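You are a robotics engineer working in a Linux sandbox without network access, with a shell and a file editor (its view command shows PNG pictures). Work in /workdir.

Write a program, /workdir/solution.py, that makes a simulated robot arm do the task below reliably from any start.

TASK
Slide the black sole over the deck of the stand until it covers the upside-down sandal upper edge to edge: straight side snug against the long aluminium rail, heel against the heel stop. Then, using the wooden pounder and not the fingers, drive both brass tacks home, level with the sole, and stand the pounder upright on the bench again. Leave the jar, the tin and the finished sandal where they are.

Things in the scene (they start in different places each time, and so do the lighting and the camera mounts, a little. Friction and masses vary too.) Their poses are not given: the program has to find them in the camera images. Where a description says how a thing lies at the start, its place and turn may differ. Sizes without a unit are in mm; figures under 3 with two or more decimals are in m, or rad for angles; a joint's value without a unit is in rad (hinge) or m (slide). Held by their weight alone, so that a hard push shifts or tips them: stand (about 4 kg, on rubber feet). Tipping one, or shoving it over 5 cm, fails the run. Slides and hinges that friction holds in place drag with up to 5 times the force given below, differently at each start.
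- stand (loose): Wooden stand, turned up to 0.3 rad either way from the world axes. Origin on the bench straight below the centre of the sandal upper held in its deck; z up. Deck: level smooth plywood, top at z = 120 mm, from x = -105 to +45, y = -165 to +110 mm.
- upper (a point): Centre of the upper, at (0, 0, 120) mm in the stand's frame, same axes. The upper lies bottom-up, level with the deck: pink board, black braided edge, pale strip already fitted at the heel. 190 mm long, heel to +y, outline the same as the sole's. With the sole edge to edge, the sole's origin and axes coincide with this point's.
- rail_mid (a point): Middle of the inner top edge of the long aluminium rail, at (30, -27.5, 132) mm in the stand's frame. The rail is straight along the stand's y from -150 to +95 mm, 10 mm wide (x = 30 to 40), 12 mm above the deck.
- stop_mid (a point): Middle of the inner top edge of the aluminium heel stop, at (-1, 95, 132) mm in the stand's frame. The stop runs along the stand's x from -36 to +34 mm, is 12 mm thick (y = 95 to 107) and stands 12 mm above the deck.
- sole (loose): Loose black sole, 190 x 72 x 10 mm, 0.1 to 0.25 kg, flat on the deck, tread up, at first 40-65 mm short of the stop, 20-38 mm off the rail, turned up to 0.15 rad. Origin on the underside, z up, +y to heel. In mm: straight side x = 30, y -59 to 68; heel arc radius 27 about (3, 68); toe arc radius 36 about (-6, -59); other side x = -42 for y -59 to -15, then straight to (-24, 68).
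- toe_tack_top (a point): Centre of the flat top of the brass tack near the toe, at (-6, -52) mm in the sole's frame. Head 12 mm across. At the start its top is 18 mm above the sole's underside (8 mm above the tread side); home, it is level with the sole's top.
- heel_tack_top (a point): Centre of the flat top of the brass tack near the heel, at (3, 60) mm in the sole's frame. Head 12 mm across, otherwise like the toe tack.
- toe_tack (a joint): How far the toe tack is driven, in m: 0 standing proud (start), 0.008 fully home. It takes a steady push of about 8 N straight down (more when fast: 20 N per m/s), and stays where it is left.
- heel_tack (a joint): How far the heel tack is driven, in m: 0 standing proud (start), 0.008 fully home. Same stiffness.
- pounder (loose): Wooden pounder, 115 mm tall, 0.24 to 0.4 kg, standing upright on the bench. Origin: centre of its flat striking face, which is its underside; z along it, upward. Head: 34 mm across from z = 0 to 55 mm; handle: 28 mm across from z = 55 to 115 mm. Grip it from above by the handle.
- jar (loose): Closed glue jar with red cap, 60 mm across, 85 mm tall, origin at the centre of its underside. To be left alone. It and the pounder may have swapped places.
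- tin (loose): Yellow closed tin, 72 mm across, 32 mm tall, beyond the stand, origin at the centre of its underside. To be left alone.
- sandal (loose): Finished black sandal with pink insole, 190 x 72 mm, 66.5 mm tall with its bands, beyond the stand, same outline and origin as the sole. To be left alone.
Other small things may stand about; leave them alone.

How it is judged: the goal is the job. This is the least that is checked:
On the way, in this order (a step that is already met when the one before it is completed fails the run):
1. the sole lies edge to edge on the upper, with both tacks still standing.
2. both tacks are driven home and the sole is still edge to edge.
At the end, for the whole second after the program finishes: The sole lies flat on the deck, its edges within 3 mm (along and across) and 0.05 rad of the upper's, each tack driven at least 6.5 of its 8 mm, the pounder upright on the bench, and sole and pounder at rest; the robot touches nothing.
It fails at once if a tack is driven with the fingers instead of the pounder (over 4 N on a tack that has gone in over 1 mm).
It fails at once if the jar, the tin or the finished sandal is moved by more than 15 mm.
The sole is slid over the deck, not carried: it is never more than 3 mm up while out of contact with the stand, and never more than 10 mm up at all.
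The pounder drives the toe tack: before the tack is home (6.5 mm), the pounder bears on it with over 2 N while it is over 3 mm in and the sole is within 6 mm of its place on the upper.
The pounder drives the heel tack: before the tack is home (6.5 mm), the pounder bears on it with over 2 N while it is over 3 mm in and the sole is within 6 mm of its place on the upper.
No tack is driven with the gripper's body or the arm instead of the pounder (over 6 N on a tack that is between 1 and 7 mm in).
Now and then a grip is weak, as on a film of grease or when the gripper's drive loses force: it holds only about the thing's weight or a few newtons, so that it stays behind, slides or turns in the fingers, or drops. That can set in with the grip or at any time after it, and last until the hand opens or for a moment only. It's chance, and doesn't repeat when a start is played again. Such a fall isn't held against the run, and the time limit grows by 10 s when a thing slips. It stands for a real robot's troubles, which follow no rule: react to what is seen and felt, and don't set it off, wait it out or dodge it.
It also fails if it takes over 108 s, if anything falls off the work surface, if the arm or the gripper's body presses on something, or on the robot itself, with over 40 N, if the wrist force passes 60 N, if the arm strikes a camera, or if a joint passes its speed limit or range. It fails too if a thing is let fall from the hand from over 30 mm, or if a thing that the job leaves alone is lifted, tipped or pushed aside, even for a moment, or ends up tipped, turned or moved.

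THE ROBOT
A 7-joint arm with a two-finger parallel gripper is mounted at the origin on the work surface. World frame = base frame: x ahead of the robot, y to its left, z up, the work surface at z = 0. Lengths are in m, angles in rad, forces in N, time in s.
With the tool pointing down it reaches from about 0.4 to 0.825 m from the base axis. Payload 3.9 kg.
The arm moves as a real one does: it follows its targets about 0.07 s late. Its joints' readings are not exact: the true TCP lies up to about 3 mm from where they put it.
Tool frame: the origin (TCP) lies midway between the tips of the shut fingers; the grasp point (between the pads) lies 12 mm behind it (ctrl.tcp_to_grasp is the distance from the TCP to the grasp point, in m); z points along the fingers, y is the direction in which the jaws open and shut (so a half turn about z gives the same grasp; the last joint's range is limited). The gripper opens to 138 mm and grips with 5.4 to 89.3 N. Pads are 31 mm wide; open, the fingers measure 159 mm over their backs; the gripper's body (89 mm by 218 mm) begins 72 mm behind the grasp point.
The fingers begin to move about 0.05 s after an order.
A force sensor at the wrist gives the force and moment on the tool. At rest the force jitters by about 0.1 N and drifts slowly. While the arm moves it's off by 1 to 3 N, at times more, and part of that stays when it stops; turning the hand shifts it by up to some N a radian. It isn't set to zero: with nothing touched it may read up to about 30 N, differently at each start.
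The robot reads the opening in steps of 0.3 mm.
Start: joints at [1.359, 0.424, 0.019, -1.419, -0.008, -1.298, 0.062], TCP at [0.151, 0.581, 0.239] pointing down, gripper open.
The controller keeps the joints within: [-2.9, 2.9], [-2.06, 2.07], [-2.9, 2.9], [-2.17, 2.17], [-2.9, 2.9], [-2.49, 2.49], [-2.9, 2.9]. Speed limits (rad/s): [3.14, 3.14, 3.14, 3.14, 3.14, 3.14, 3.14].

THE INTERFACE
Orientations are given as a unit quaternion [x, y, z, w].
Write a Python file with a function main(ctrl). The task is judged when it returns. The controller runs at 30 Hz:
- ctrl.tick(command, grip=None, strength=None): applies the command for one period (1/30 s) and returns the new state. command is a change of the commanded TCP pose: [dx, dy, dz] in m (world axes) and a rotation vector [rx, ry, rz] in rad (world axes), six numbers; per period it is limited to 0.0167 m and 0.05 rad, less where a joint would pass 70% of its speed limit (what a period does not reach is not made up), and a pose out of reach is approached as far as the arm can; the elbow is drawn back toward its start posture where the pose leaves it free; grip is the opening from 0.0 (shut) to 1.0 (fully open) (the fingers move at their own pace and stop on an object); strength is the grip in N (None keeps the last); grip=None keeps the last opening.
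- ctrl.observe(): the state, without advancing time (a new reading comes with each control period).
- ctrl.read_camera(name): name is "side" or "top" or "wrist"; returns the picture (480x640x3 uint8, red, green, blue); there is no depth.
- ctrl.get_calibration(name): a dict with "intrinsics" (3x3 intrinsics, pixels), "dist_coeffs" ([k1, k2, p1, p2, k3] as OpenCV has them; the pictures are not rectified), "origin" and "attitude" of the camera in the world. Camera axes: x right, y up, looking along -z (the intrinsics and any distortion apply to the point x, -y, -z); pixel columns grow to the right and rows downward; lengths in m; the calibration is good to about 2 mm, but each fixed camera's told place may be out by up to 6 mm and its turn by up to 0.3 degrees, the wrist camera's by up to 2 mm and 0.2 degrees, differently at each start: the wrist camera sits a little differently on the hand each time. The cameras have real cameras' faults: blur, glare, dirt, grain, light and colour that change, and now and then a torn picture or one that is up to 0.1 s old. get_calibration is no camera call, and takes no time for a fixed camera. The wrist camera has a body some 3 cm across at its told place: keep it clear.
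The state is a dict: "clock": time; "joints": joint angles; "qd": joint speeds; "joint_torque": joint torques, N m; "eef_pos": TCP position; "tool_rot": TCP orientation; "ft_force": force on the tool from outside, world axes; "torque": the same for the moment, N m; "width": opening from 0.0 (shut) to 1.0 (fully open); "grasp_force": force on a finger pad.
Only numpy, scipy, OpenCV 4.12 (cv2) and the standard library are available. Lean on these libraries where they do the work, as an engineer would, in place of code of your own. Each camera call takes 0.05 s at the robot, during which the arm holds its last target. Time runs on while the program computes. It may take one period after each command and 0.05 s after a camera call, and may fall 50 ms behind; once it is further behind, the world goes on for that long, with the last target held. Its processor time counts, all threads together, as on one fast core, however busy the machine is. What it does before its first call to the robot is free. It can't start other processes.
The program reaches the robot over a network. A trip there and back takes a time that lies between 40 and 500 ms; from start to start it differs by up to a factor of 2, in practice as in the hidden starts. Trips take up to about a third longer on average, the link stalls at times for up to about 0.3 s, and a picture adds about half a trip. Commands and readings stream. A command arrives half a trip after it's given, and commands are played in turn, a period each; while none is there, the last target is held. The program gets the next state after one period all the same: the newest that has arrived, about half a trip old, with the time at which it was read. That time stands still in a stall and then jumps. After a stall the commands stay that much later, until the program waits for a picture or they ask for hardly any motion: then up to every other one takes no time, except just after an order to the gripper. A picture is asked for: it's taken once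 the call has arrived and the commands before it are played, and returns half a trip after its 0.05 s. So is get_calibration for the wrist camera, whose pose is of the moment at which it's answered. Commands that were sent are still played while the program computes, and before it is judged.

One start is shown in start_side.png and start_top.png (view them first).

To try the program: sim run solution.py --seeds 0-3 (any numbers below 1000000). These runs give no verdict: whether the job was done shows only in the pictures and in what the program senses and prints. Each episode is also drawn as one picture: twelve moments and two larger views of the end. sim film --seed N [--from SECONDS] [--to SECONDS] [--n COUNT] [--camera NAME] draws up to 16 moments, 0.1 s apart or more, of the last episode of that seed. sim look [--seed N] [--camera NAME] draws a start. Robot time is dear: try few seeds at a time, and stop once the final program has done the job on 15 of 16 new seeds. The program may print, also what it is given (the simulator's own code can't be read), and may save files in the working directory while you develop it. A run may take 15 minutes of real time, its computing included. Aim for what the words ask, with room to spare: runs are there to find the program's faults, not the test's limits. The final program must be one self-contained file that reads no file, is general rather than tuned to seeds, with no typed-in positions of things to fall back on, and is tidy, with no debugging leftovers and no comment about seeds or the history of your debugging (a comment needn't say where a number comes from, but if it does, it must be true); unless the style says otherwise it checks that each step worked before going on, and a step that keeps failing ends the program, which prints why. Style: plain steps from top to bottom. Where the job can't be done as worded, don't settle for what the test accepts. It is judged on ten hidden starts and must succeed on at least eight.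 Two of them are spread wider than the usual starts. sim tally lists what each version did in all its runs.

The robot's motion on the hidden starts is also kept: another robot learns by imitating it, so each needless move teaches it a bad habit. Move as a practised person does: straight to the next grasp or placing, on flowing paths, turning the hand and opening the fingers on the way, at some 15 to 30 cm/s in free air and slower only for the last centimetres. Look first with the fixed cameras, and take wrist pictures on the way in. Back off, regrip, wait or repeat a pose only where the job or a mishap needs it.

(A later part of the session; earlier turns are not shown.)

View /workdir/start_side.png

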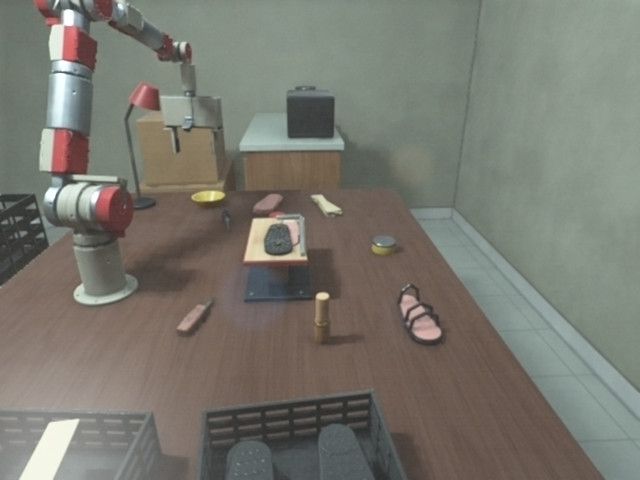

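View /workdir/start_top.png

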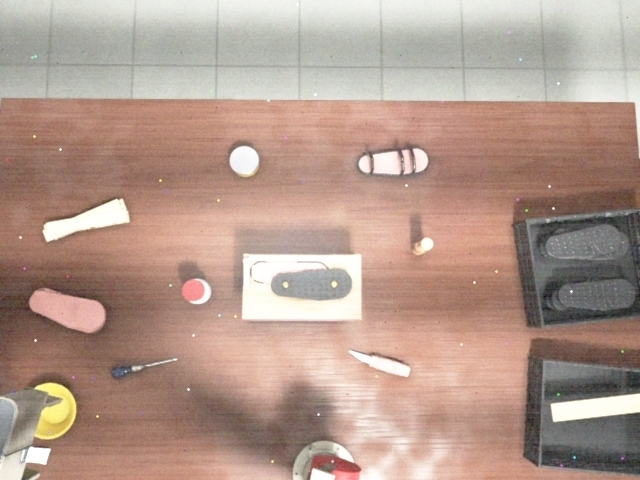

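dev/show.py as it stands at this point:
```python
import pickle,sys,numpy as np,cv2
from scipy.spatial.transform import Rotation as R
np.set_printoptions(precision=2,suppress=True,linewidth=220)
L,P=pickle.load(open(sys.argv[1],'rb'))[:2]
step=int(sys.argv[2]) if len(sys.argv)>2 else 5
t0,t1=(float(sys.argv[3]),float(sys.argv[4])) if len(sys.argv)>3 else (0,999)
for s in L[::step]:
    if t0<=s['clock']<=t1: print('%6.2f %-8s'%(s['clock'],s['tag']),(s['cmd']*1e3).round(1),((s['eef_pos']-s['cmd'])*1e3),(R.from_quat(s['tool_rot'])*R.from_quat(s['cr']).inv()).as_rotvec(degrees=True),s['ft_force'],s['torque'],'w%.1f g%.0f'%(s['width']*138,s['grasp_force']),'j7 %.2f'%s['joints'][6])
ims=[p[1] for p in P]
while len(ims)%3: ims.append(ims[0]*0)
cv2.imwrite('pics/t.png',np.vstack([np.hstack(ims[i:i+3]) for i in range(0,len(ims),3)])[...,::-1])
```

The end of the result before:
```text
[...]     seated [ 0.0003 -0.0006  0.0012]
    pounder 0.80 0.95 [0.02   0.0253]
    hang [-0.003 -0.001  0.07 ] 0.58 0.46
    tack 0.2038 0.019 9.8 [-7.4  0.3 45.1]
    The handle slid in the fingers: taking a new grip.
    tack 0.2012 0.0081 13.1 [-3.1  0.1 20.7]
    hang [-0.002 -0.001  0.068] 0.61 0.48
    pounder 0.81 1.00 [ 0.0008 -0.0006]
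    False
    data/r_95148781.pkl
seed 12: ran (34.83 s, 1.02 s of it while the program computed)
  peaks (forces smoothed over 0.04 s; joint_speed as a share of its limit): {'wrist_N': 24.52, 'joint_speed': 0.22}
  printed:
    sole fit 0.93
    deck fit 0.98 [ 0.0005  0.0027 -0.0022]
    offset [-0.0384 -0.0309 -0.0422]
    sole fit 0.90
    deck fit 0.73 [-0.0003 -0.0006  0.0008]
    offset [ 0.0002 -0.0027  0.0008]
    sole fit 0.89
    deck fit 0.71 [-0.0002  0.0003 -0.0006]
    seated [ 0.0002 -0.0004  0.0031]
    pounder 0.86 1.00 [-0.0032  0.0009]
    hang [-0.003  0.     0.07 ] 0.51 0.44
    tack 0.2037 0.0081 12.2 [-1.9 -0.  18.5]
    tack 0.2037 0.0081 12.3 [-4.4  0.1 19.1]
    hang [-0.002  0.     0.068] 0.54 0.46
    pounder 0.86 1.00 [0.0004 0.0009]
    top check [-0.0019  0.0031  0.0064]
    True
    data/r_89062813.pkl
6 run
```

```bash
cd /workdir; python3 dev/show.py data/r_89062813.pkl 3 6.3 9.5; echo; python3 dev/show.py data/r_77218840.pkl 3 14 17.5; echo;  python3 dev/show.py data/r_77218840.pkl 5 30 47 | cut -c1-60,85-200
```

View /workdir/pics/t.png

```text
  6.36 push_sole [577.9  68.5 124. ] [-19.55  -8.8   -1.41] [-0.01  0.15 -1.12] [ 2.08  6.07 -3.54] [-0.35  0.19  0.04] w97.0 g0 j7 0.19
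  6.47 push_sole [582.1  72.  124. ] [-15.07  -8.56  -1.07] [ 0.    0.09 -0.91] [ 1.99  6.6  -3.47] [-0.34  0.19  0.04] w97.0 g0 j7 0.19
  6.56 push_sole [583.6  75.8 124. ] [-9.68 -9.38 -0.93] [-0.    0.05 -0.59] [ 0.76  6.16 -3.78] [-0.35  0.16  0.05] w97.0 g0 j7 0.19
  6.65 push_sole [584.4  79.5 124. ] [ -4.83 -10.15  -0.78] [-0.01  0.01 -0.31] [ 1.9   5.41 -2.59] [-0.37  0.13  0.04] w97.0 g0 j7 0.19
  6.76 push_sole [584.9  82.  124. ] [-2.14 -8.71 -0.66] [-0.01  0.   -0.37] [ 2.04  6.34 -2.29] [-0.37  0.12  0.03] w97.0 g0 j7 0.20
  6.87 push_sole [585.   82.7 124. ] [-1.19 -6.34 -0.51] [-0.02  0.01 -0.5 ] [ 1.48  5.62 -3.06] [-0.42  0.15  0.02] w97.0 g0 j7 0.21
  6.97 push_sole [585.   82.8 124. ] [-1.23 -4.66 -0.63] [-0.14  0.1  -0.47] [ 1.06  3.97 -3.13] [-0.89  0.34 -0.04] w97.0 g1 j7 0.22
  7.03 push_sole [585.   82.5 124. ] [-1.16 -4.44 -0.68] [-0.3   0.11 -0.39] [ 0.74  3.31 -3.55] [-0.96  0.4  -0.07] w97.0 g2 j7 0.22
  7.16 push_sole [585.3  80.4 124. ] [-1.29 -2.05 -0.81] [-0.47  0.13 -0.26] [-0.27  1.82 -3.15] [-1.33  0.54 -0.13] w97.3 g2 j7 0.23
  7.27 push_sole [586.2  77.4 124. ] [-1.74  1.91 -0.8 ] [-0.3   0.09 -0.27] [ 0.04  3.4  -2.3 ] [-0.76  0.29  0.  ] w100.3 g1 j7 0.23
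  7.36 push_sole [588.8  76.4 124. ] [-4.99 11.06 -1.96] [0.27 0.2  0.08] [ 1.62  4.73 -1.82] [-0.69  0.14  0.03] w115.2 g1 j7 0.23
  7.46 push_sole [592.3  76.2 124. ] [-8.68 13.21 -1.99] [0.27 0.23 0.36] [ 0.3   7.23 -1.43] [-0.48  0.4  -0.06] w118.5 g1 j7 0.23
  7.54 push_sole [595.8  76.1 124. ] [-10.04   9.09  -1.97] [0.25 0.01 0.3 ] [ 2.67  6.44 -2.68] [-0.32  0.08  0.04] w118.8 g0 j7 0.22
  7.67 push_sole [598.4  76.  124. ] [-8.53  2.57  0.38] [ 0.18 -0.2  -0.07] [ 2.08  5.91 -2.86] [-0.26  0.26  0.04] w119.1 g1 j7 0.22
  7.77 push_sole [599.  76. 124.] [-5.25 -0.54  1.27] [ 0.16 -0.24  0.18] [ 1.68  6.81 -2.54] [-0.22  0.2   0.08] w119.1 g0 j7 0.21
  7.87 push_sole [599.  76. 124.] [-3.63 -1.25  1.08] [0.12 0.03 0.17] [-2.73  6.79  1.54] [-0.02  1.05  0.33] w119.1 g2 j7 0.21
  7.97 push_sole [598.9  76.  124. ] [-3.05 -0.43  0.36] [-0.03  0.24  0.35] [-4.52  5.44  1.83] [-0.35  1.4   0.4 ] w119.1 g3 j7 0.22
  8.07 push_sole [597.5  75.8 124. ] [-1.43  0.13  0.05] [-0.06  0.26  0.4 ] [-4.5   5.    1.15] [-0.4   1.38  0.39] w119.1 g3 j7 0.22
  8.14 push_sole [592.9  75.5 124. ] [3.19 0.45 0.01] [-0.07  0.28  0.43] [-5.2   4.53  2.68] [-0.34  1.51  0.42] w119.1 g3 j7 0.22
  8.26 push_sole [587.  75. 124.] [ 9.24  1.18 -0.23] [-0.06  0.31  0.44] [-4.94  5.18  2.19] [-0.31  1.5   0.42] w119.1 g3 j7 0.22
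  8.37 push_sole [581.7  74.6 125.3] [14.63  1.62 -1.57] [-0.09  0.31  0.47] [-4.88  4.9   3.45] [-0.27  1.49  0.45] w119.1 g3 j7 0.22
  8.47 push_sole [578.1  74.4 130.4] [17.56  2.74 -7.91] [ 0.04 -0.15  0.04] [ 2.19  7.06 -2.62] [-0.28  0.11  0.02] w119.1 g0 j7 0.23
  8.56 push_sole [576.5  74.3 143.2] [ 15.03   2.08 -20.74] [ 0.05 -0.43 -0.02] [ 1.97  6.84 -2.85] [-0.3   0.02  0.04] w119.1 g0 j7 0.23
  8.66 push_sole [576.2  74.3 163.5] [  5.21   0.03 -39.26] [-0.05  0.22 -0.14] [-0.81  5.91 -2.82] [-0.35  0.32  0.04] w119.1 g0 j7 0.23
  8.77 push_sole [576.2  74.3 185.5] [  2.91  -0.66 -53.96] [ 0.   -0.11 -0.21] [ 2.13  7.22 -3.58] [-0.32  0.09  0.04] w119.1 g0 j7 0.24
  8.87 push_sole [576.2  74.3 205.1] [ -3.21  -1.34 -61.51] [-0.06  0.35 -0.22] [ 1.96  6.43 -5.12] [-0.33  0.11  0.05] w119.1 g0 j7 0.24
  8.97 push_sole [576.2  74.3 214.2] [ -5.2   -1.05 -49.81] [-0.09  0.57 -0.16] [ 1.59  6.08 -2.99] [-0.31  0.08  0.05] w119.1 g0 j7 0.24
  9.07 push_sole [576.2  74.3 215. ] [ -2.1   -0.02 -28.11] [-0.01  0.05 -0.1 ] [ 4.07  7.57 -1.45] [-0.3   0.06  0.04] w119.1 g0 j7 0.25
  9.15 measure  [576.2  74.3 215. ] [ -2.01   0.12 -12.22] [-0.01 -0.01 -0.07] [ 2.19  5.79 -2.8 ] [-0.32  0.12  0.04] w119.1 g0 j7 0.25

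 14.01 push_sole [ 425.3 -107.4  125.1] [-2.01 -0.46 10.69] [-0.07  0.03 -0.02] [1.18 8.56 2.81] [-0.27  0.14 -0.16] w97.0 g0 j7 -0.12
 14.08 push_sole [ 428.1 -106.6  124. ] [-4.66 -1.3   6.65] [-0.05  0.02 -0.05] [1.1  7.9  2.88] [-0.27  0.15 -0.16] w97.0 g0 j7 -0.13
 14.18 push_sole [ 431.7 -105.3  124. ] [-7.65 -2.52  1.9 ] [-0.03  0.05 -0.08] [1.6  8.01 2.81] [-0.26  0.17 -0.17] w97.0 g0 j7 -0.13
 14.31 push_sole [ 436.5 -102.7  124. ] [-11.23  -5.13  -1.57] [-0.02  0.17 -0.07] [1.62 9.28 3.79] [-0.29  0.12 -0.17] w97.0 g0 j7 -0.12
 14.41 push_sole [442.7 -98.8 124. ] [-17.87  -8.06  -2.92] [0.09 0.66 0.02] [0.34 8.81 3.08] [-0.27  0.16 -0.17] w97.0 g0 j7 -0.12
 14.50 push_sole [449.3 -94.3 124. ] [-18.58 -11.98  -2.23] [0.06 0.43 0.01] [1.53 8.07 2.84] [-0.29  0.15 -0.16] w97.0 g0 j7 -0.11
 14.61 push_sole [455.9 -89.9 124. ] [-16.41 -13.49  -1.46] [-0.    0.15 -0.21] [1.39 7.52 1.93] [-0.38  0.2  -0.17] w97.0 g0 j7 -0.09
 14.68 push_sole [460.9 -85.5 124. ] [-16.22 -12.17  -1.3 ] [ 0.06  0.24 -0.26] [1.61 9.03 2.66] [-0.29  0.19 -0.16] w97.0 g0 j7 -0.07
 14.81 push_sole [463.4 -81.5 124. ] [-9.09 -8.9  -0.96] [ 0.07  0.12 -0.19] [1.14 8.84 1.54] [-0.3   0.17 -0.17] w97.0 g0 j7 -0.05
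 14.90 push_sole [464.3 -77.6 124. ] [-4.6  -8.19 -0.83] [ 0.08  0.04 -0.27] [2.38 8.74 2.31] [-0.3   0.17 -0.17] w97.0 g0 j7 -0.04
 14.99 push_sole [465.  -74.4 124. ] [-1.82 -7.34 -0.75] [ 0.09 -0.09 -0.33] [1.82 8.27 2.69] [-0.31  0.16 -0.18] w97.0 g0 j7 -0.03
 15.11 push_sole [465.3 -72.9 124. ] [-2.57 -6.22 -0.6 ] [-0.    0.14 -0.43] [1.53 6.24 2.67] [-0.59  0.3  -0.2 ] w97.0 g1 j7 -0.02
 15.18 push_sole [465.4 -72.6 124. ] [-3.03 -5.93 -0.57] [-0.11  0.2  -0.57] [0.66 5.37 2.22] [-0.89  0.42 -0.26] w97.0 g2 j7 -0.01
 15.31 push_sole [465.4 -72.7 124. ] [-3.1  -5.85 -0.37] [-0.25  0.21 -0.7 ] [0.44 5.63 2.11] [-0.84  0.38 -0.25] w97.0 g1 j7 -0.01
 15.39 push_sole [465.5 -74.  124. ] [-3.04 -4.73 -0.26] [-0.47  0.24 -0.38] [0.56 4.63 2.52] [-1.02  0.44 -0.25] w97.0 g2 j7 -0.01
 15.48 push_sole [466.  -77.1 124. ] [-2.77  0.87 -0.33] [-0.21  0.16 -0.39] [1.25 6.02 2.96] [-0.7   0.3  -0.18] w103.0 g1 j7 -0.01
 15.57 push_sole [468.  -78.9 124. ] [-2.48  8.7  -0.43] [0.09 0.08 0.16] [0.16 5.97 3.51] [-0.9   0.53 -0.24] w116.4 g2 j7 -0.01
 15.69 push_sole [471.4 -79.2 124. ] [-4.27  8.9  -0.49] [ 0.28 -0.03  0.39] [-0.24  6.76  4.46] [-0.5   0.32 -0.18] w118.8 g0 j7 -0.02
 15.80 push_sole [474.9 -79.4 124. ] [-5.13  7.28 -0.66] [ 0.29 -0.13  0.45] [1.74 8.33 3.08] [-0.26  0.21 -0.17] w119.1 g0 j7 -0.02
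 15.91 push_sole [478.  -79.6 124. ] [-4.87  4.7  -0.69] [ 0.22 -0.19  0.29] [1.32 8.23 3.68] [-0.19  0.23 -0.16] w119.1 g0 j7 -0.02
 16.01 push_sole [479.2 -79.7 124. ] [-3.41  3.19 -0.71] [ 0.19 -0.12  0.54] [1.36 8.39 4.29] [-0.18  0.26 -0.13] w119.1 g0 j7 -0.03
 16.11 push_sole [479.2 -79.7 124. ] [-2.68  3.04 -0.92] [0.22 0.18 0.32] [-2.6   9.21  6.87] [ 0.11  1.1  -0.13] w119.1 g2 j7 -0.03
 16.21 push_sole [479.2 -79.7 124. ] [-2.36  3.28 -1.02] [0.21 0.29 0.18] [-4.23  9.55  7.89] [ 0.11  1.37 -0.17] w119.1 g3 j7 -0.02
 16.31 push_sole [478.6 -79.7 124. ] [-1.71  3.32 -1.02] [0.21 0.3  0.17] [-4.49  9.83  7.62] [ 0.13  1.35 -0.17] w119.1 g3 j7 -0.02
 16.38 push_sole [475.  -79.9 124. ] [ 1.84  3.52 -1.01] [0.21 0.3  0.17] [-4.4   9.57  7.72] [ 0.13  1.35 -0.17] w119.1 g3 j7 -0.02
 16.51 push_sole [469.2 -80.3 124. ] [ 7.62  3.87 -1.  ] [0.2  0.29 0.17] [-4.27  9.73  7.2 ] [ 0.13  1.31 -0.17] w119.1 g3 j7 -0.02
 16.60 push_sole [463.5 -80.6 124.5] [13.27  4.21 -1.54] [0.18 0.24 0.16] [-2.04  9.95  6.56] [ 0.09  0.97 -0.17] w119.1 g2 j7 -0.02
 16.70 push_sole [459.3 -80.8 128.1] [16.67  4.05 -5.15] [ 0.02 -0.39  0.11] [1.71 8.9  3.71] [-0.26  0.14 -0.16] w119.1 g0 j7 -0.02
 16.77 push_sole [457.1 -80.9 137.9] [ 14.27   3.65 -14.55] [-0.   -0.46  0.16] [1.79 9.15 3.38] [-0.24  0.13 -0.16] w119.1 g0 j7 -0.02
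 16.90 push_sole [456.4 -81.  156.3] [  4.42   1.28 -29.66] [ 0.02  0.06 -0.08] [1.09 8.39 2.48] [-0.25  0.19 -0.16] w119.1 g0 j7 -0.03
 17.00 push_sole [456.4 -81.  178.2] [  1.13  -0.8  -43.51] [-0.02 -0.15 -0.27] [3.46 8.13 0.9 ] [-0.29 -0.02 -0.16] w119.1 g0 j7 -0.03
 17.10 push_sole [456.4 -81.  199.4] [ -6.67  -1.74 -49.22] [ 0.11  0.72 -0.42] [-1.15  9.4   3.78] [-0.2   0.45 -0.16] w119.1 g0 j7 -0.03
 17.21 push_sole [456.4 -81.  212.5] [ -4.65  -3.81 -38.5 ] [ 0.04  0.3  -0.61] [ 1.74 10.3   4.  ] [-0.28  0.13 -0.17] w119.1 g0 j7 -0.02
 17.31 push_sole [456.4 -81.  215. ] [ -2.87  -4.13 -19.52] [-0.01 -0.01 -0.62] [0.32 8.9  3.89] [-0.26  0.12 -0.16] w119.1 g0 j7 -0.02
 17.38 measure  [456.4 -81.  215. ] [-2.55 -4.   -7.96] [-0.03 -0.1  -0.59] [2.03 8.22 6.27] [-0.26  0.14 -0.16] w119.1 g0 j7 -0.02

 30.10 take_pounder [476.1 289.3  66. ] [0.37 0.76 1.19] [ 0.35 2.23] [-0.27  0.15 -0.17] w59.9 g0 j7 0.74
 30.24 take_pounder [476.1 289.3  66. ] [ 0.4   0.42 -0.08] 3 8.25 3.31] [-0.25  0.15 -0.16] w59.9 g0 j7 0.74
 30.44 drive_tacks [476.1 289.3  66. ] [-0.06  0.33 -0.12] [   8.44 -0.92] [-0.24 -0.11 -0.17] w27.0 g80 j7 0.74
 30.60 drive_tacks [476.1 289.3  68.9] [-0.75  0.03 -3.18] [ 8.91 5.43] [-0.23  0.17 -0.17] w27.0 g80 j7 0.73
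 30.77 drive_tacks [476.1 289.3  89.8] [ -0.75   0.   -24.09.53 8.91 7.8 ] [-0.2   0.2  -0.17] w27.0 g80 j7 0.73
 30.94 drive_tacks [476.1 289.3 131.4] [ -4.78  -2.92 -65.431.51  8.34 -0.61] [-0.21  0.15 -0.17] w27.7 g17 j7 0.73
 31.11 drive_tacks [476.1 289.3 178. ] [ -5.56  -4.97 -85.842.41  8.52 -2.1 ] [-0.26  0.14 -0.16] w27.0 g80 j7 0.72
 31.27 drive_tacks [476.8 286.3 221.6] [ -3.85  -1.32 -86.87.33 7.52 0.79] [-0.27  0.12 -0.17] w27.0 g80 j7 0.72
 31.44 drive_tacks [481.5 265.6 247. ] [ -8.07  19.71 -63.24.37 8.18 1.05] [-0.25  0.11 -0.16] w27.0 g80 j7 0.72
 31.61 drive_tacks [490.7 224.9 252. ] [-17.15  58.51 -27.79.77 9.81 1.84] [ 0.    0.21 -0.17] w27.0 g80 j7 0.71
 31.77 drive_tacks [501.  179.4 252. ] [-21.3   79.02  -8.86.48 9.5  1.74] [-0.16  0.21 -0.17] w27.0 g80 j7 0.66
 31.89 drive_tacks [511.3 133.9 252. ] [-20.38  94.09  -2.42.06 9.3  0.63] [-0.1  -0.11 -0.17] w27.0 g80 j7 0.60
 32.11 drive_tacks [521.7  88.4 252. ] [-18.48  79.02  -2.19.58 9.15 1.17] [-0.26  0.12 -0.17] w27.0 g80 j7 0.48
 32.27 drive_tacks [531.6  44.7 252. ] [-16.94  77.61  -2.071.93  7.94 -0.33] [-0.24  0.06 -0.16] w27.0 g80 j7 0.38
 32.44 drive_tacks [538.   16.2 252. ] [-16.09  59.76  -1.63.06 7.88 1.52] [-0.27  0.16 -0.17] w27.0 g80 j7 0.29
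 32.59 drive_tacks [539.6   9.2 252. ] [-10.45  26.83  -2.03.27 7.24 0.65] [-0.28  0.14 -0.17] w27.0 g80 j7 0.21
 32.68 look_at_hang [539.7   9.  252. ] [-6.24  4.23 -1.79] 5   6.49 -0.36] [-0.56 -0.02 -0.17] w27.0 g80 j7 0.18
 33.27 drive_tacks [539.7   9.  251.7] [-0.54 -1.59 -0.62] [ 6.12 0.44] [-0.59  0.11 -0.16] w27.0 g80 j7 0.15
 33.43 drive_tacks [539.7   9.  243.2] [-0.42  0.61  8.02] [ 8.19 0.99] [-0.3   0.17 -0.17] w27.0 g80 j7 0.16
 33.61 drive_tacks [539.7   9.  224.1] [ 1.66  1.58 24.24] [ 8.18 3.35] [-0.31  0.13 -0.16] w27.0 g80 j7 0.16
 33.77 drive_tacks [539.7   9.  210.6] [ 2.54  1.28 18.16] [ 8.32 0.48] [-0.27  0.17 -0.17] w27.0 g80 j7 0.16
 33.93 drive_tacks [539.7   9.  209. ] [-1.15 -0.24  3.06] [5  8.77 -0.15] [-0.28  0.18 -0.16] w27.0 g80 j7 0.16
 34.09 press_tack [539.7   9.  206. ] [-0.58 -0.44  4.2 ] [-  8.45 10.59] [-0.25  0.74 -0.17] w27.0 g80 j7 0.16
 34.25 press_tack [539.7   9.  203.5] [-0.59 -0.49  5.36] [   8.42 12.95] [-0.23  0.91 -0.17] w27.0 g80 j7 0.16
 34.44 press_tack [539.7   9.  201.3] [-0.64 -0.5   5.03] [   8.44 12.85] [-0.22  0.93 -0.16] w27.0 g80 j7 0.16
 34.61 press_tack [539.7   9.  199.3] [-0.63 -0.51  4.85] [   8.83 12.95] [-0.22  0.94 -0.17] w27.0 g80 j7 0.16
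 34.77 press_tack [539.7   9.  197.1] [-0.53 -0.49  5.41] [   8.77 15.96] [-0.17  1.09 -0.16] w27.0 g80 j7 0.16
 34.93 drive_tacks [539.7   9.  199. ] [ 0.14 -0.55  3.29] [3  9.39 24.81] [-0.05  1.46 -0.18] w27.0 g80 j7 0.16
 35.11 drive_tacks [539.7   9.  202.4] [ 0.32 -0.57 -0.15] [4  9.09 25.83] [-0.02  1.56 -0.18] w27.0 g80 j7 0.16
 35.27 drive_tacks [539.7   9.  202.4] [ 0.09 -0.52 -0.13] [9  9.03 19.39] [-0.15  0.4  -0.17] w27.4 g8 j7 0.16
 35.43 drive_tacks [539.7   9.  201.9] [ 1.32 -0.93 -1.28] [ 7.51 3.76] [-0.33 -0.03 -0.17] w46.5 g0 j7 0.16
 35.61 drive_tacks [539.7   9.  196.3] [-1.62 -0.66  2.89] [ 8.62 0.35] [-0.22  0.15 -0.16] w48.0 g0 j7 0.16
 35.76 drive_tacks [539.7   9.  196. ] [ 1.06 -0.32  2.47] [ 8.25 1.36] [-0.27  0.13 -0.17] w48.0 g0 j7 0.16
 35.93 drive_tacks [539.7   9.  196. ] [ 0.74 -0.02  1.34] [ 8.2  3.7 ] [-0.26  0.18 -0.16] w45.0 g0 j7 0.16
 36.09 drive_tacks [539.7   9.  196. ] [ 0.5  -0.31  0.99] [ 8.16 6.1 ] [-0.28  0.19 -0.17] w27.0 g80 j7 0.16
 36.27 drive_tacks [539.7   9.  199. ] [ 0.45 -0.37 -2.35] [ 8.14 7.85] [-0.34  0.14 -0.17] w27.0 g80 j7 0.16
 36.43 drive_tacks [538.8   6.1 210.3] [  1.35   2.52 -13.73.1  7.99 8.43] [-0.3   0.09 -0.17] w27.0 g80 j7 0.17
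 36.61 drive_tacks [533.8 -10.7 218.3] [ -1.73  19.13 -20.061.7   8.41 -1.59] [-0.25  0.19 -0.17] w27.0 g80 j7 0.16
 36.77 drive_tacks [525.6 -38.4 219. ] [ 8.75 36.73 -6.98] [75 1.25] [-0.11  0.   -0.16] w27.0 g80 j7 0.14
 36.92 drive_tacks [517.1 -67.1 219. ] [12.6  38.52  0.85] [ 8.62 1.86] [-0.28  0.17 -0.17] w27.0 g80 j7 0.09
 37.11 drive_tacks [510.2 -90.4 217.4] [12.06 28.24  3.41] [ 7.75 1.01] [-0.28  0.17 -0.17] w27.0 g80 j7 0.03
 37.27 drive_tacks [507.8 -98.3 211.8] [6.8  9.65 8.17] [-0.7  0.66] [-0.29  0.14 -0.17] w27.0 g80 j7 -0.02
 37.43 drive_tacks [507.7 -98.7 207.6] [-1.75 -8.05  7.67] [ 6.71 1.55] [-0.46  0.21 -0.17] w27.0 g80 j7 -0.05
 37.60 drive_tacks [507.7 -98.7 207. ] [-0.14 -0.15  3.3 ] [4  9.94 -0.21] [-0.06  0.11 -0.17] w27.0 g80 j7 -0.05
 37.77 press_tack [507.7 -98.7 204.6] [1.35 3.5  4.32] [ 0.03 0.48] [-0.26  0.17 -0.18] w27.0 g80 j7 -0.05
 37.93 press_tack [507.7 -98.7 201.8] [-1.42 -0.5   4.31] [ 8.39 0.74] [-0.27  0.18 -0.16] w27.0 g80 j7 -0.05
 38.10 press_tack [507.7 -98.7 198.8] [-0.71 -1.94  5.23] [-8.16 9.74] [-0.27  0.35 -0.17] w27.0 g80 j7 -0.05
 38.24 press_tack [507.7 -98.7 197.3] [ 0.84 -2.02  5.02] [-  7.74 12.31] [-0.41  0.22 -0.17] w27.0 g80 j7 -0.05
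 38.44 press_tack [507.7 -98.7 194.8] [ 0.83 -1.96  5.08] [-  7.66 12.45] [-0.44  0.22 -0.17] w27.0 g80 j7 -0.05
 38.58 press_tack [507.7 -98.7 193. ] [ 0.94 -1.96  5.06] [-  7.72 12.92] [-0.43  0.22 -0.17] w27.0 g80 j7 -0.05
 38.77 press_tack [507.7 -98.7 191. ] [ 0.96 -1.97  4.69] [-  7.49 12.3 ] [-0.43  0.21 -0.16] w27.0 g80 j7 -0.05
 38.92 press_tack [507.7 -98.7 188.9] [ 0.95 -1.95  4.84] [-  7.84 12.22] [-0.44  0.2  -0.17] w27.0 g80 j7 -0.05
 39.10 press_tack [507.7 -98.7 186.8] [ 0.96 -1.95  4.99] [-  7.58 12.89] [-0.43  0.24 -0.17] w27.0 g80 j7 -0.05
 39.27 press_tack [507.7 -98.7 185. ] [ 1.02 -1.95  5.43] [-  8.32 17.63] [-0.26  0.49 -0.18] w27.0 g80 j7 -0.05
 39.42 press_tack [507.7 -98.7 184.6] [ 1.15 -2.06  5.71] [-  9.24 26.61] [ 0.01  0.97 -0.17] w27.0 g80 j7 -0.05
 39.58 press_tack [507.7 -98.7 184.1] [ 1.2  -2.05  6.17] [-  9.63 28.66] [ 0.08  1.1  -0.18] w27.0 g80 j7 -0.05
 39.77 press_tack [507.7 -98.7 183.6] [ 1.24 -2.05  6.65] [-  9.67 31.3 ] [ 0.16  1.25 -0.18] w27.0 g80 j7 -0.05
 39.91 press_tack [507.7 -98.7 183.2] [ 1.28 -2.06  7.08] [-  9.82 33.15] [ 0.2   1.35 -0.19] w27.0 g80 j7 -0.05
 40.11 press_tack [507.7 -98.7 182.7] [ 1.34 -2.08  7.53] [-  9.67 35.9 ] [ 0.27  1.49 -0.19] w27.0 g80 j7 -0.05
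 40.27 press_tack [507.7 -98.7 182.2] [ 1.4  -1.97  7.99] [-  9.76 37.78] [ 0.35  1.61 -0.19] w27.0 g80 j7 -0.04
 40.44 press_tack [507.7 -98.7 181.7] [ 1.46 -1.75  8.47] [-  9.77 38.01] [ 0.37  1.59 -0.19] w27.0 g80 j7 -0.04
 40.60 press_tack [507.7 -98.7 181.3] [ 1.52 -1.74  8.9 ] [- 10.25 39.89] [ 0.45  1.68 -0.17] w27.0 g80 j7 -0.04
 40.75 press_tack [507.7 -98.7 180.8] [ 1.55 -1.77  9.34] [- 10.18 41.77] [ 0.5   1.75 -0.18] w27.0 g80 j7 -0.04
 40.93 press_tack [507.7 -98.7 180.3] [ 1.62 -1.77  9.82] [- 10.67 44.18] [ 0.63  1.88 -0.18] w27.0 g80 j7 -0.04
 41.11 press_tack [507.7 -98.7 179.8] [ 1.64 -1.8  10.26] [- 10.76 46.24] [ 0.71  2.   -0.18] w27.0 g80 j7 -0.04
 41.24 drive_tacks [507.7 -98.7 185.8] [ 1.69 -1.82  4.24] [4 10.87 47.35] [ 0.76  2.06 -0.18] w27.0 g80 j7 -0.04
 41.42 drive_tacks [507.7 -98.7 190.1] [ 1.63 -1.82  0.01] [9 10.66 44.54] [ 0.64  1.71 -0.18] w27.0 g80 j7 -0.04
 41.60 drive_tacks [507.7 -98.7 190.1] [ 1.39 -1.67  0.24] [5  7.88 24.79] [-0.12  0.13 -0.17] w27.0 g80 j7 -0.04
 41.76 drive_tacks [507.7 -98.7 190.2] [-0.17 -1.43 -1.71] [ 7.48 6.98] [-0.27  0.15 -0.18] w46.2 g0 j7 -0.04
 41.93 drive_tacks [507.7 -98.7 195.3] [-1.67 -0.13 -8.29] [ 8.7  1.9 ] [-0.21  0.16 -0.16] w48.0 g0 j7 -0.04
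 42.09 drive_tacks [507.7 -98.7 196. ] [-3.12  0.24 -7.93] [ 8.6  2.21] [-0.27  0.17 -0.15] w48.0 g0 j7 -0.04
 42.24 drive_tacks [507.7 -98.7 196. ] [-2.2   0.25 -3.  ] [ 8.65 2.99] [-0.27  0.14 -0.17] w48.0 g0 j7 -0.04
 42.42 return_pound [507.7 -98.7 196. ] [-0.12 -0.39 -1.83] 9 7.25 2.27] [-0.44  0.17 -0.16] w27.0 g80 j7 -0.04
 42.58 return_pound [507.7 -98.7 198.9] [-0.84 -0.32 -4.56] 9 8.26 0.35] [-0.27  0.18 -0.16] w27.0 g80 j7 -0.04
 42.77 return_pound [507.6 -97.2 218.3] [ -0.66  -1.29 -21.9 1.71  8.21 -0.29] [-0.24  0.13 -0.16] w27.0 g80 j7 -0.04
 42.92 return_pound [506.3 -81.1 243.8] [  0.61 -16.92 -34.3 1.3   8.95 -1.14] [-0.27  0.12 -0.17] w27.0 g80 j7 -0.04
 43.10 return_pound [503.2 -42.7 251.8] [  3.32 -47.97 -13.51.06 7.53 1.22] [-0.43  0.12 -0.16] w27.0 g80 j7 -0.01
 43.27 return_pound [499.4   3.6 252. ] [  4.19 -61.45   1.81.2  7.35 1.46] [-0.41  0.18 -0.17] w27.0 g80 j7 0.06
 43.43 return_pound [495.6  50.2 252. ] [  9.42 -60.65   4.93.24 7.81 1.36] [-0.35  0.06 -0.17] w27.0 g80 j7 0.15
 43.61 return_pound [491.8  96.7 252. ] [  7.04 -51.37   4.6 0.45 10.62  0.97] [-0.02  0.19 -0.17] w27.0 g80 j7 0.26
 43.77 return_pound [488.  143.2 252. ] [  7.21 -55.74   4.51.47 7.14 1.45] [-0.27  0.13 -0.17] w27.0 g80 j7 0.35
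 43.92 return_pound [484.2 189.7 252. ] [  4.03 -61.28   4.32.1  8.83 0.61] [-0.26  0.16 -0.16] w27.0 g80 j7 0.44
 44.09 return_pound [480.4 235.9 251.7] [  1.66 -59.21   4.9 1.73  8.15 -0.91] [-0.26  0.14 -0.16] w27.0 g80 j7 0.54
 44.27 return_pound [477.4 273.3 242.5] [  0.54 -45.61  14.10.36 8.07 1.85] [-0.25  0.15 -0.16] w27.0 g80 j7 0.64
 44.42 return_pound [476.2 288.1 210.7] [ -1.06 -20.66  41.70.34 8.2  2.85] [-0.02  0.14 -0.16] w27.0 g80 j7 0.71
 44.59 return_pound [476.1 289.3 165.8] [-0.42  2.01 65.54] 8 8.81 2.95] [-0.28  0.12 -0.17] w27.0 g80 j7 0.75
 44.76 return_pound [476.1 289.3 130.7] [ 0.13  8.69 57.45] 3 8.2  2.13] [-0.27  0.17 -0.16] w27.0 g80 j7 0.75
 44.94 return_pound [476.1 289.3 118.6] [-0.44  6.22 25.19] 41  8.3  -2.04] [-0.27  0.16 -0.16] w27.0 g80 j7 0.76
 45.10 return_pound [476.1 289.3 118. ] [0.57 5.12 7.67] [ 0 8.8  -0.92] [-0.25  0.15 -0.16] w27.0 g80 j7 0.76
 45.57 set_down [476.1 289.3 118. ] [ 0.04 -0.07  0.13] [ 0.48 0.96] [-0.26  0.15 -0.17] w27.0 g80 j7 0.75
 45.75 set_down [476.1 289.3 114.5] [-0.18 -0.24  3.21] [-0.98 0.53] [-0.26  0.13 -0.17] w27.0 g80 j7 0.75
 45.90 set_down [476.1 289.3  98. ] [ 0.07 -0.01 18.27] [ 0.49 1.77] [-0.25  0.14 -0.17] w27.0 g80 j7 0.75
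 46.07 set_down [476.1 289.3  78.8] [ 0.59  0.52 23.89] [ 0.55 1.04] [-0.25  0.15 -0.16] w27.0 g80 j7 0.74
 46.26 set_down [476.1 289.3  70.3] [-0.33 -0.06  9.49] [ 0.07 0.19] [-0.26  0.14 -0.16] w27.0 g80 j7 0.74
 46.42 set_down [476.1 289.3  69.5] [-0.68 -0.29  0.26] [-0.8.37 -0.06] [-0.26  0.17 -0.16] w27.0 g80 j7 0.74
 46.58 set_down [476.1 289.3  67.2] [0.2  0.22 2.21] [ 0.08 0.46] [-0.23  0.11 -0.16] w27.0 g80 j7 0.74
 46.73 set_down [476.1 289.3  64.9] [0.19 0.19 3.08] [ 0.06 0.72] [-0.25  0.14 -0.16] w27.0 g80 j7 0.74
 46.92 set_down [476.1 289.3  62.5] [-0.11  0.02  2.58] [ 0.34 0.82] [-0.28  0.18 -0.17] w27.0 g80 j7 0.73
```

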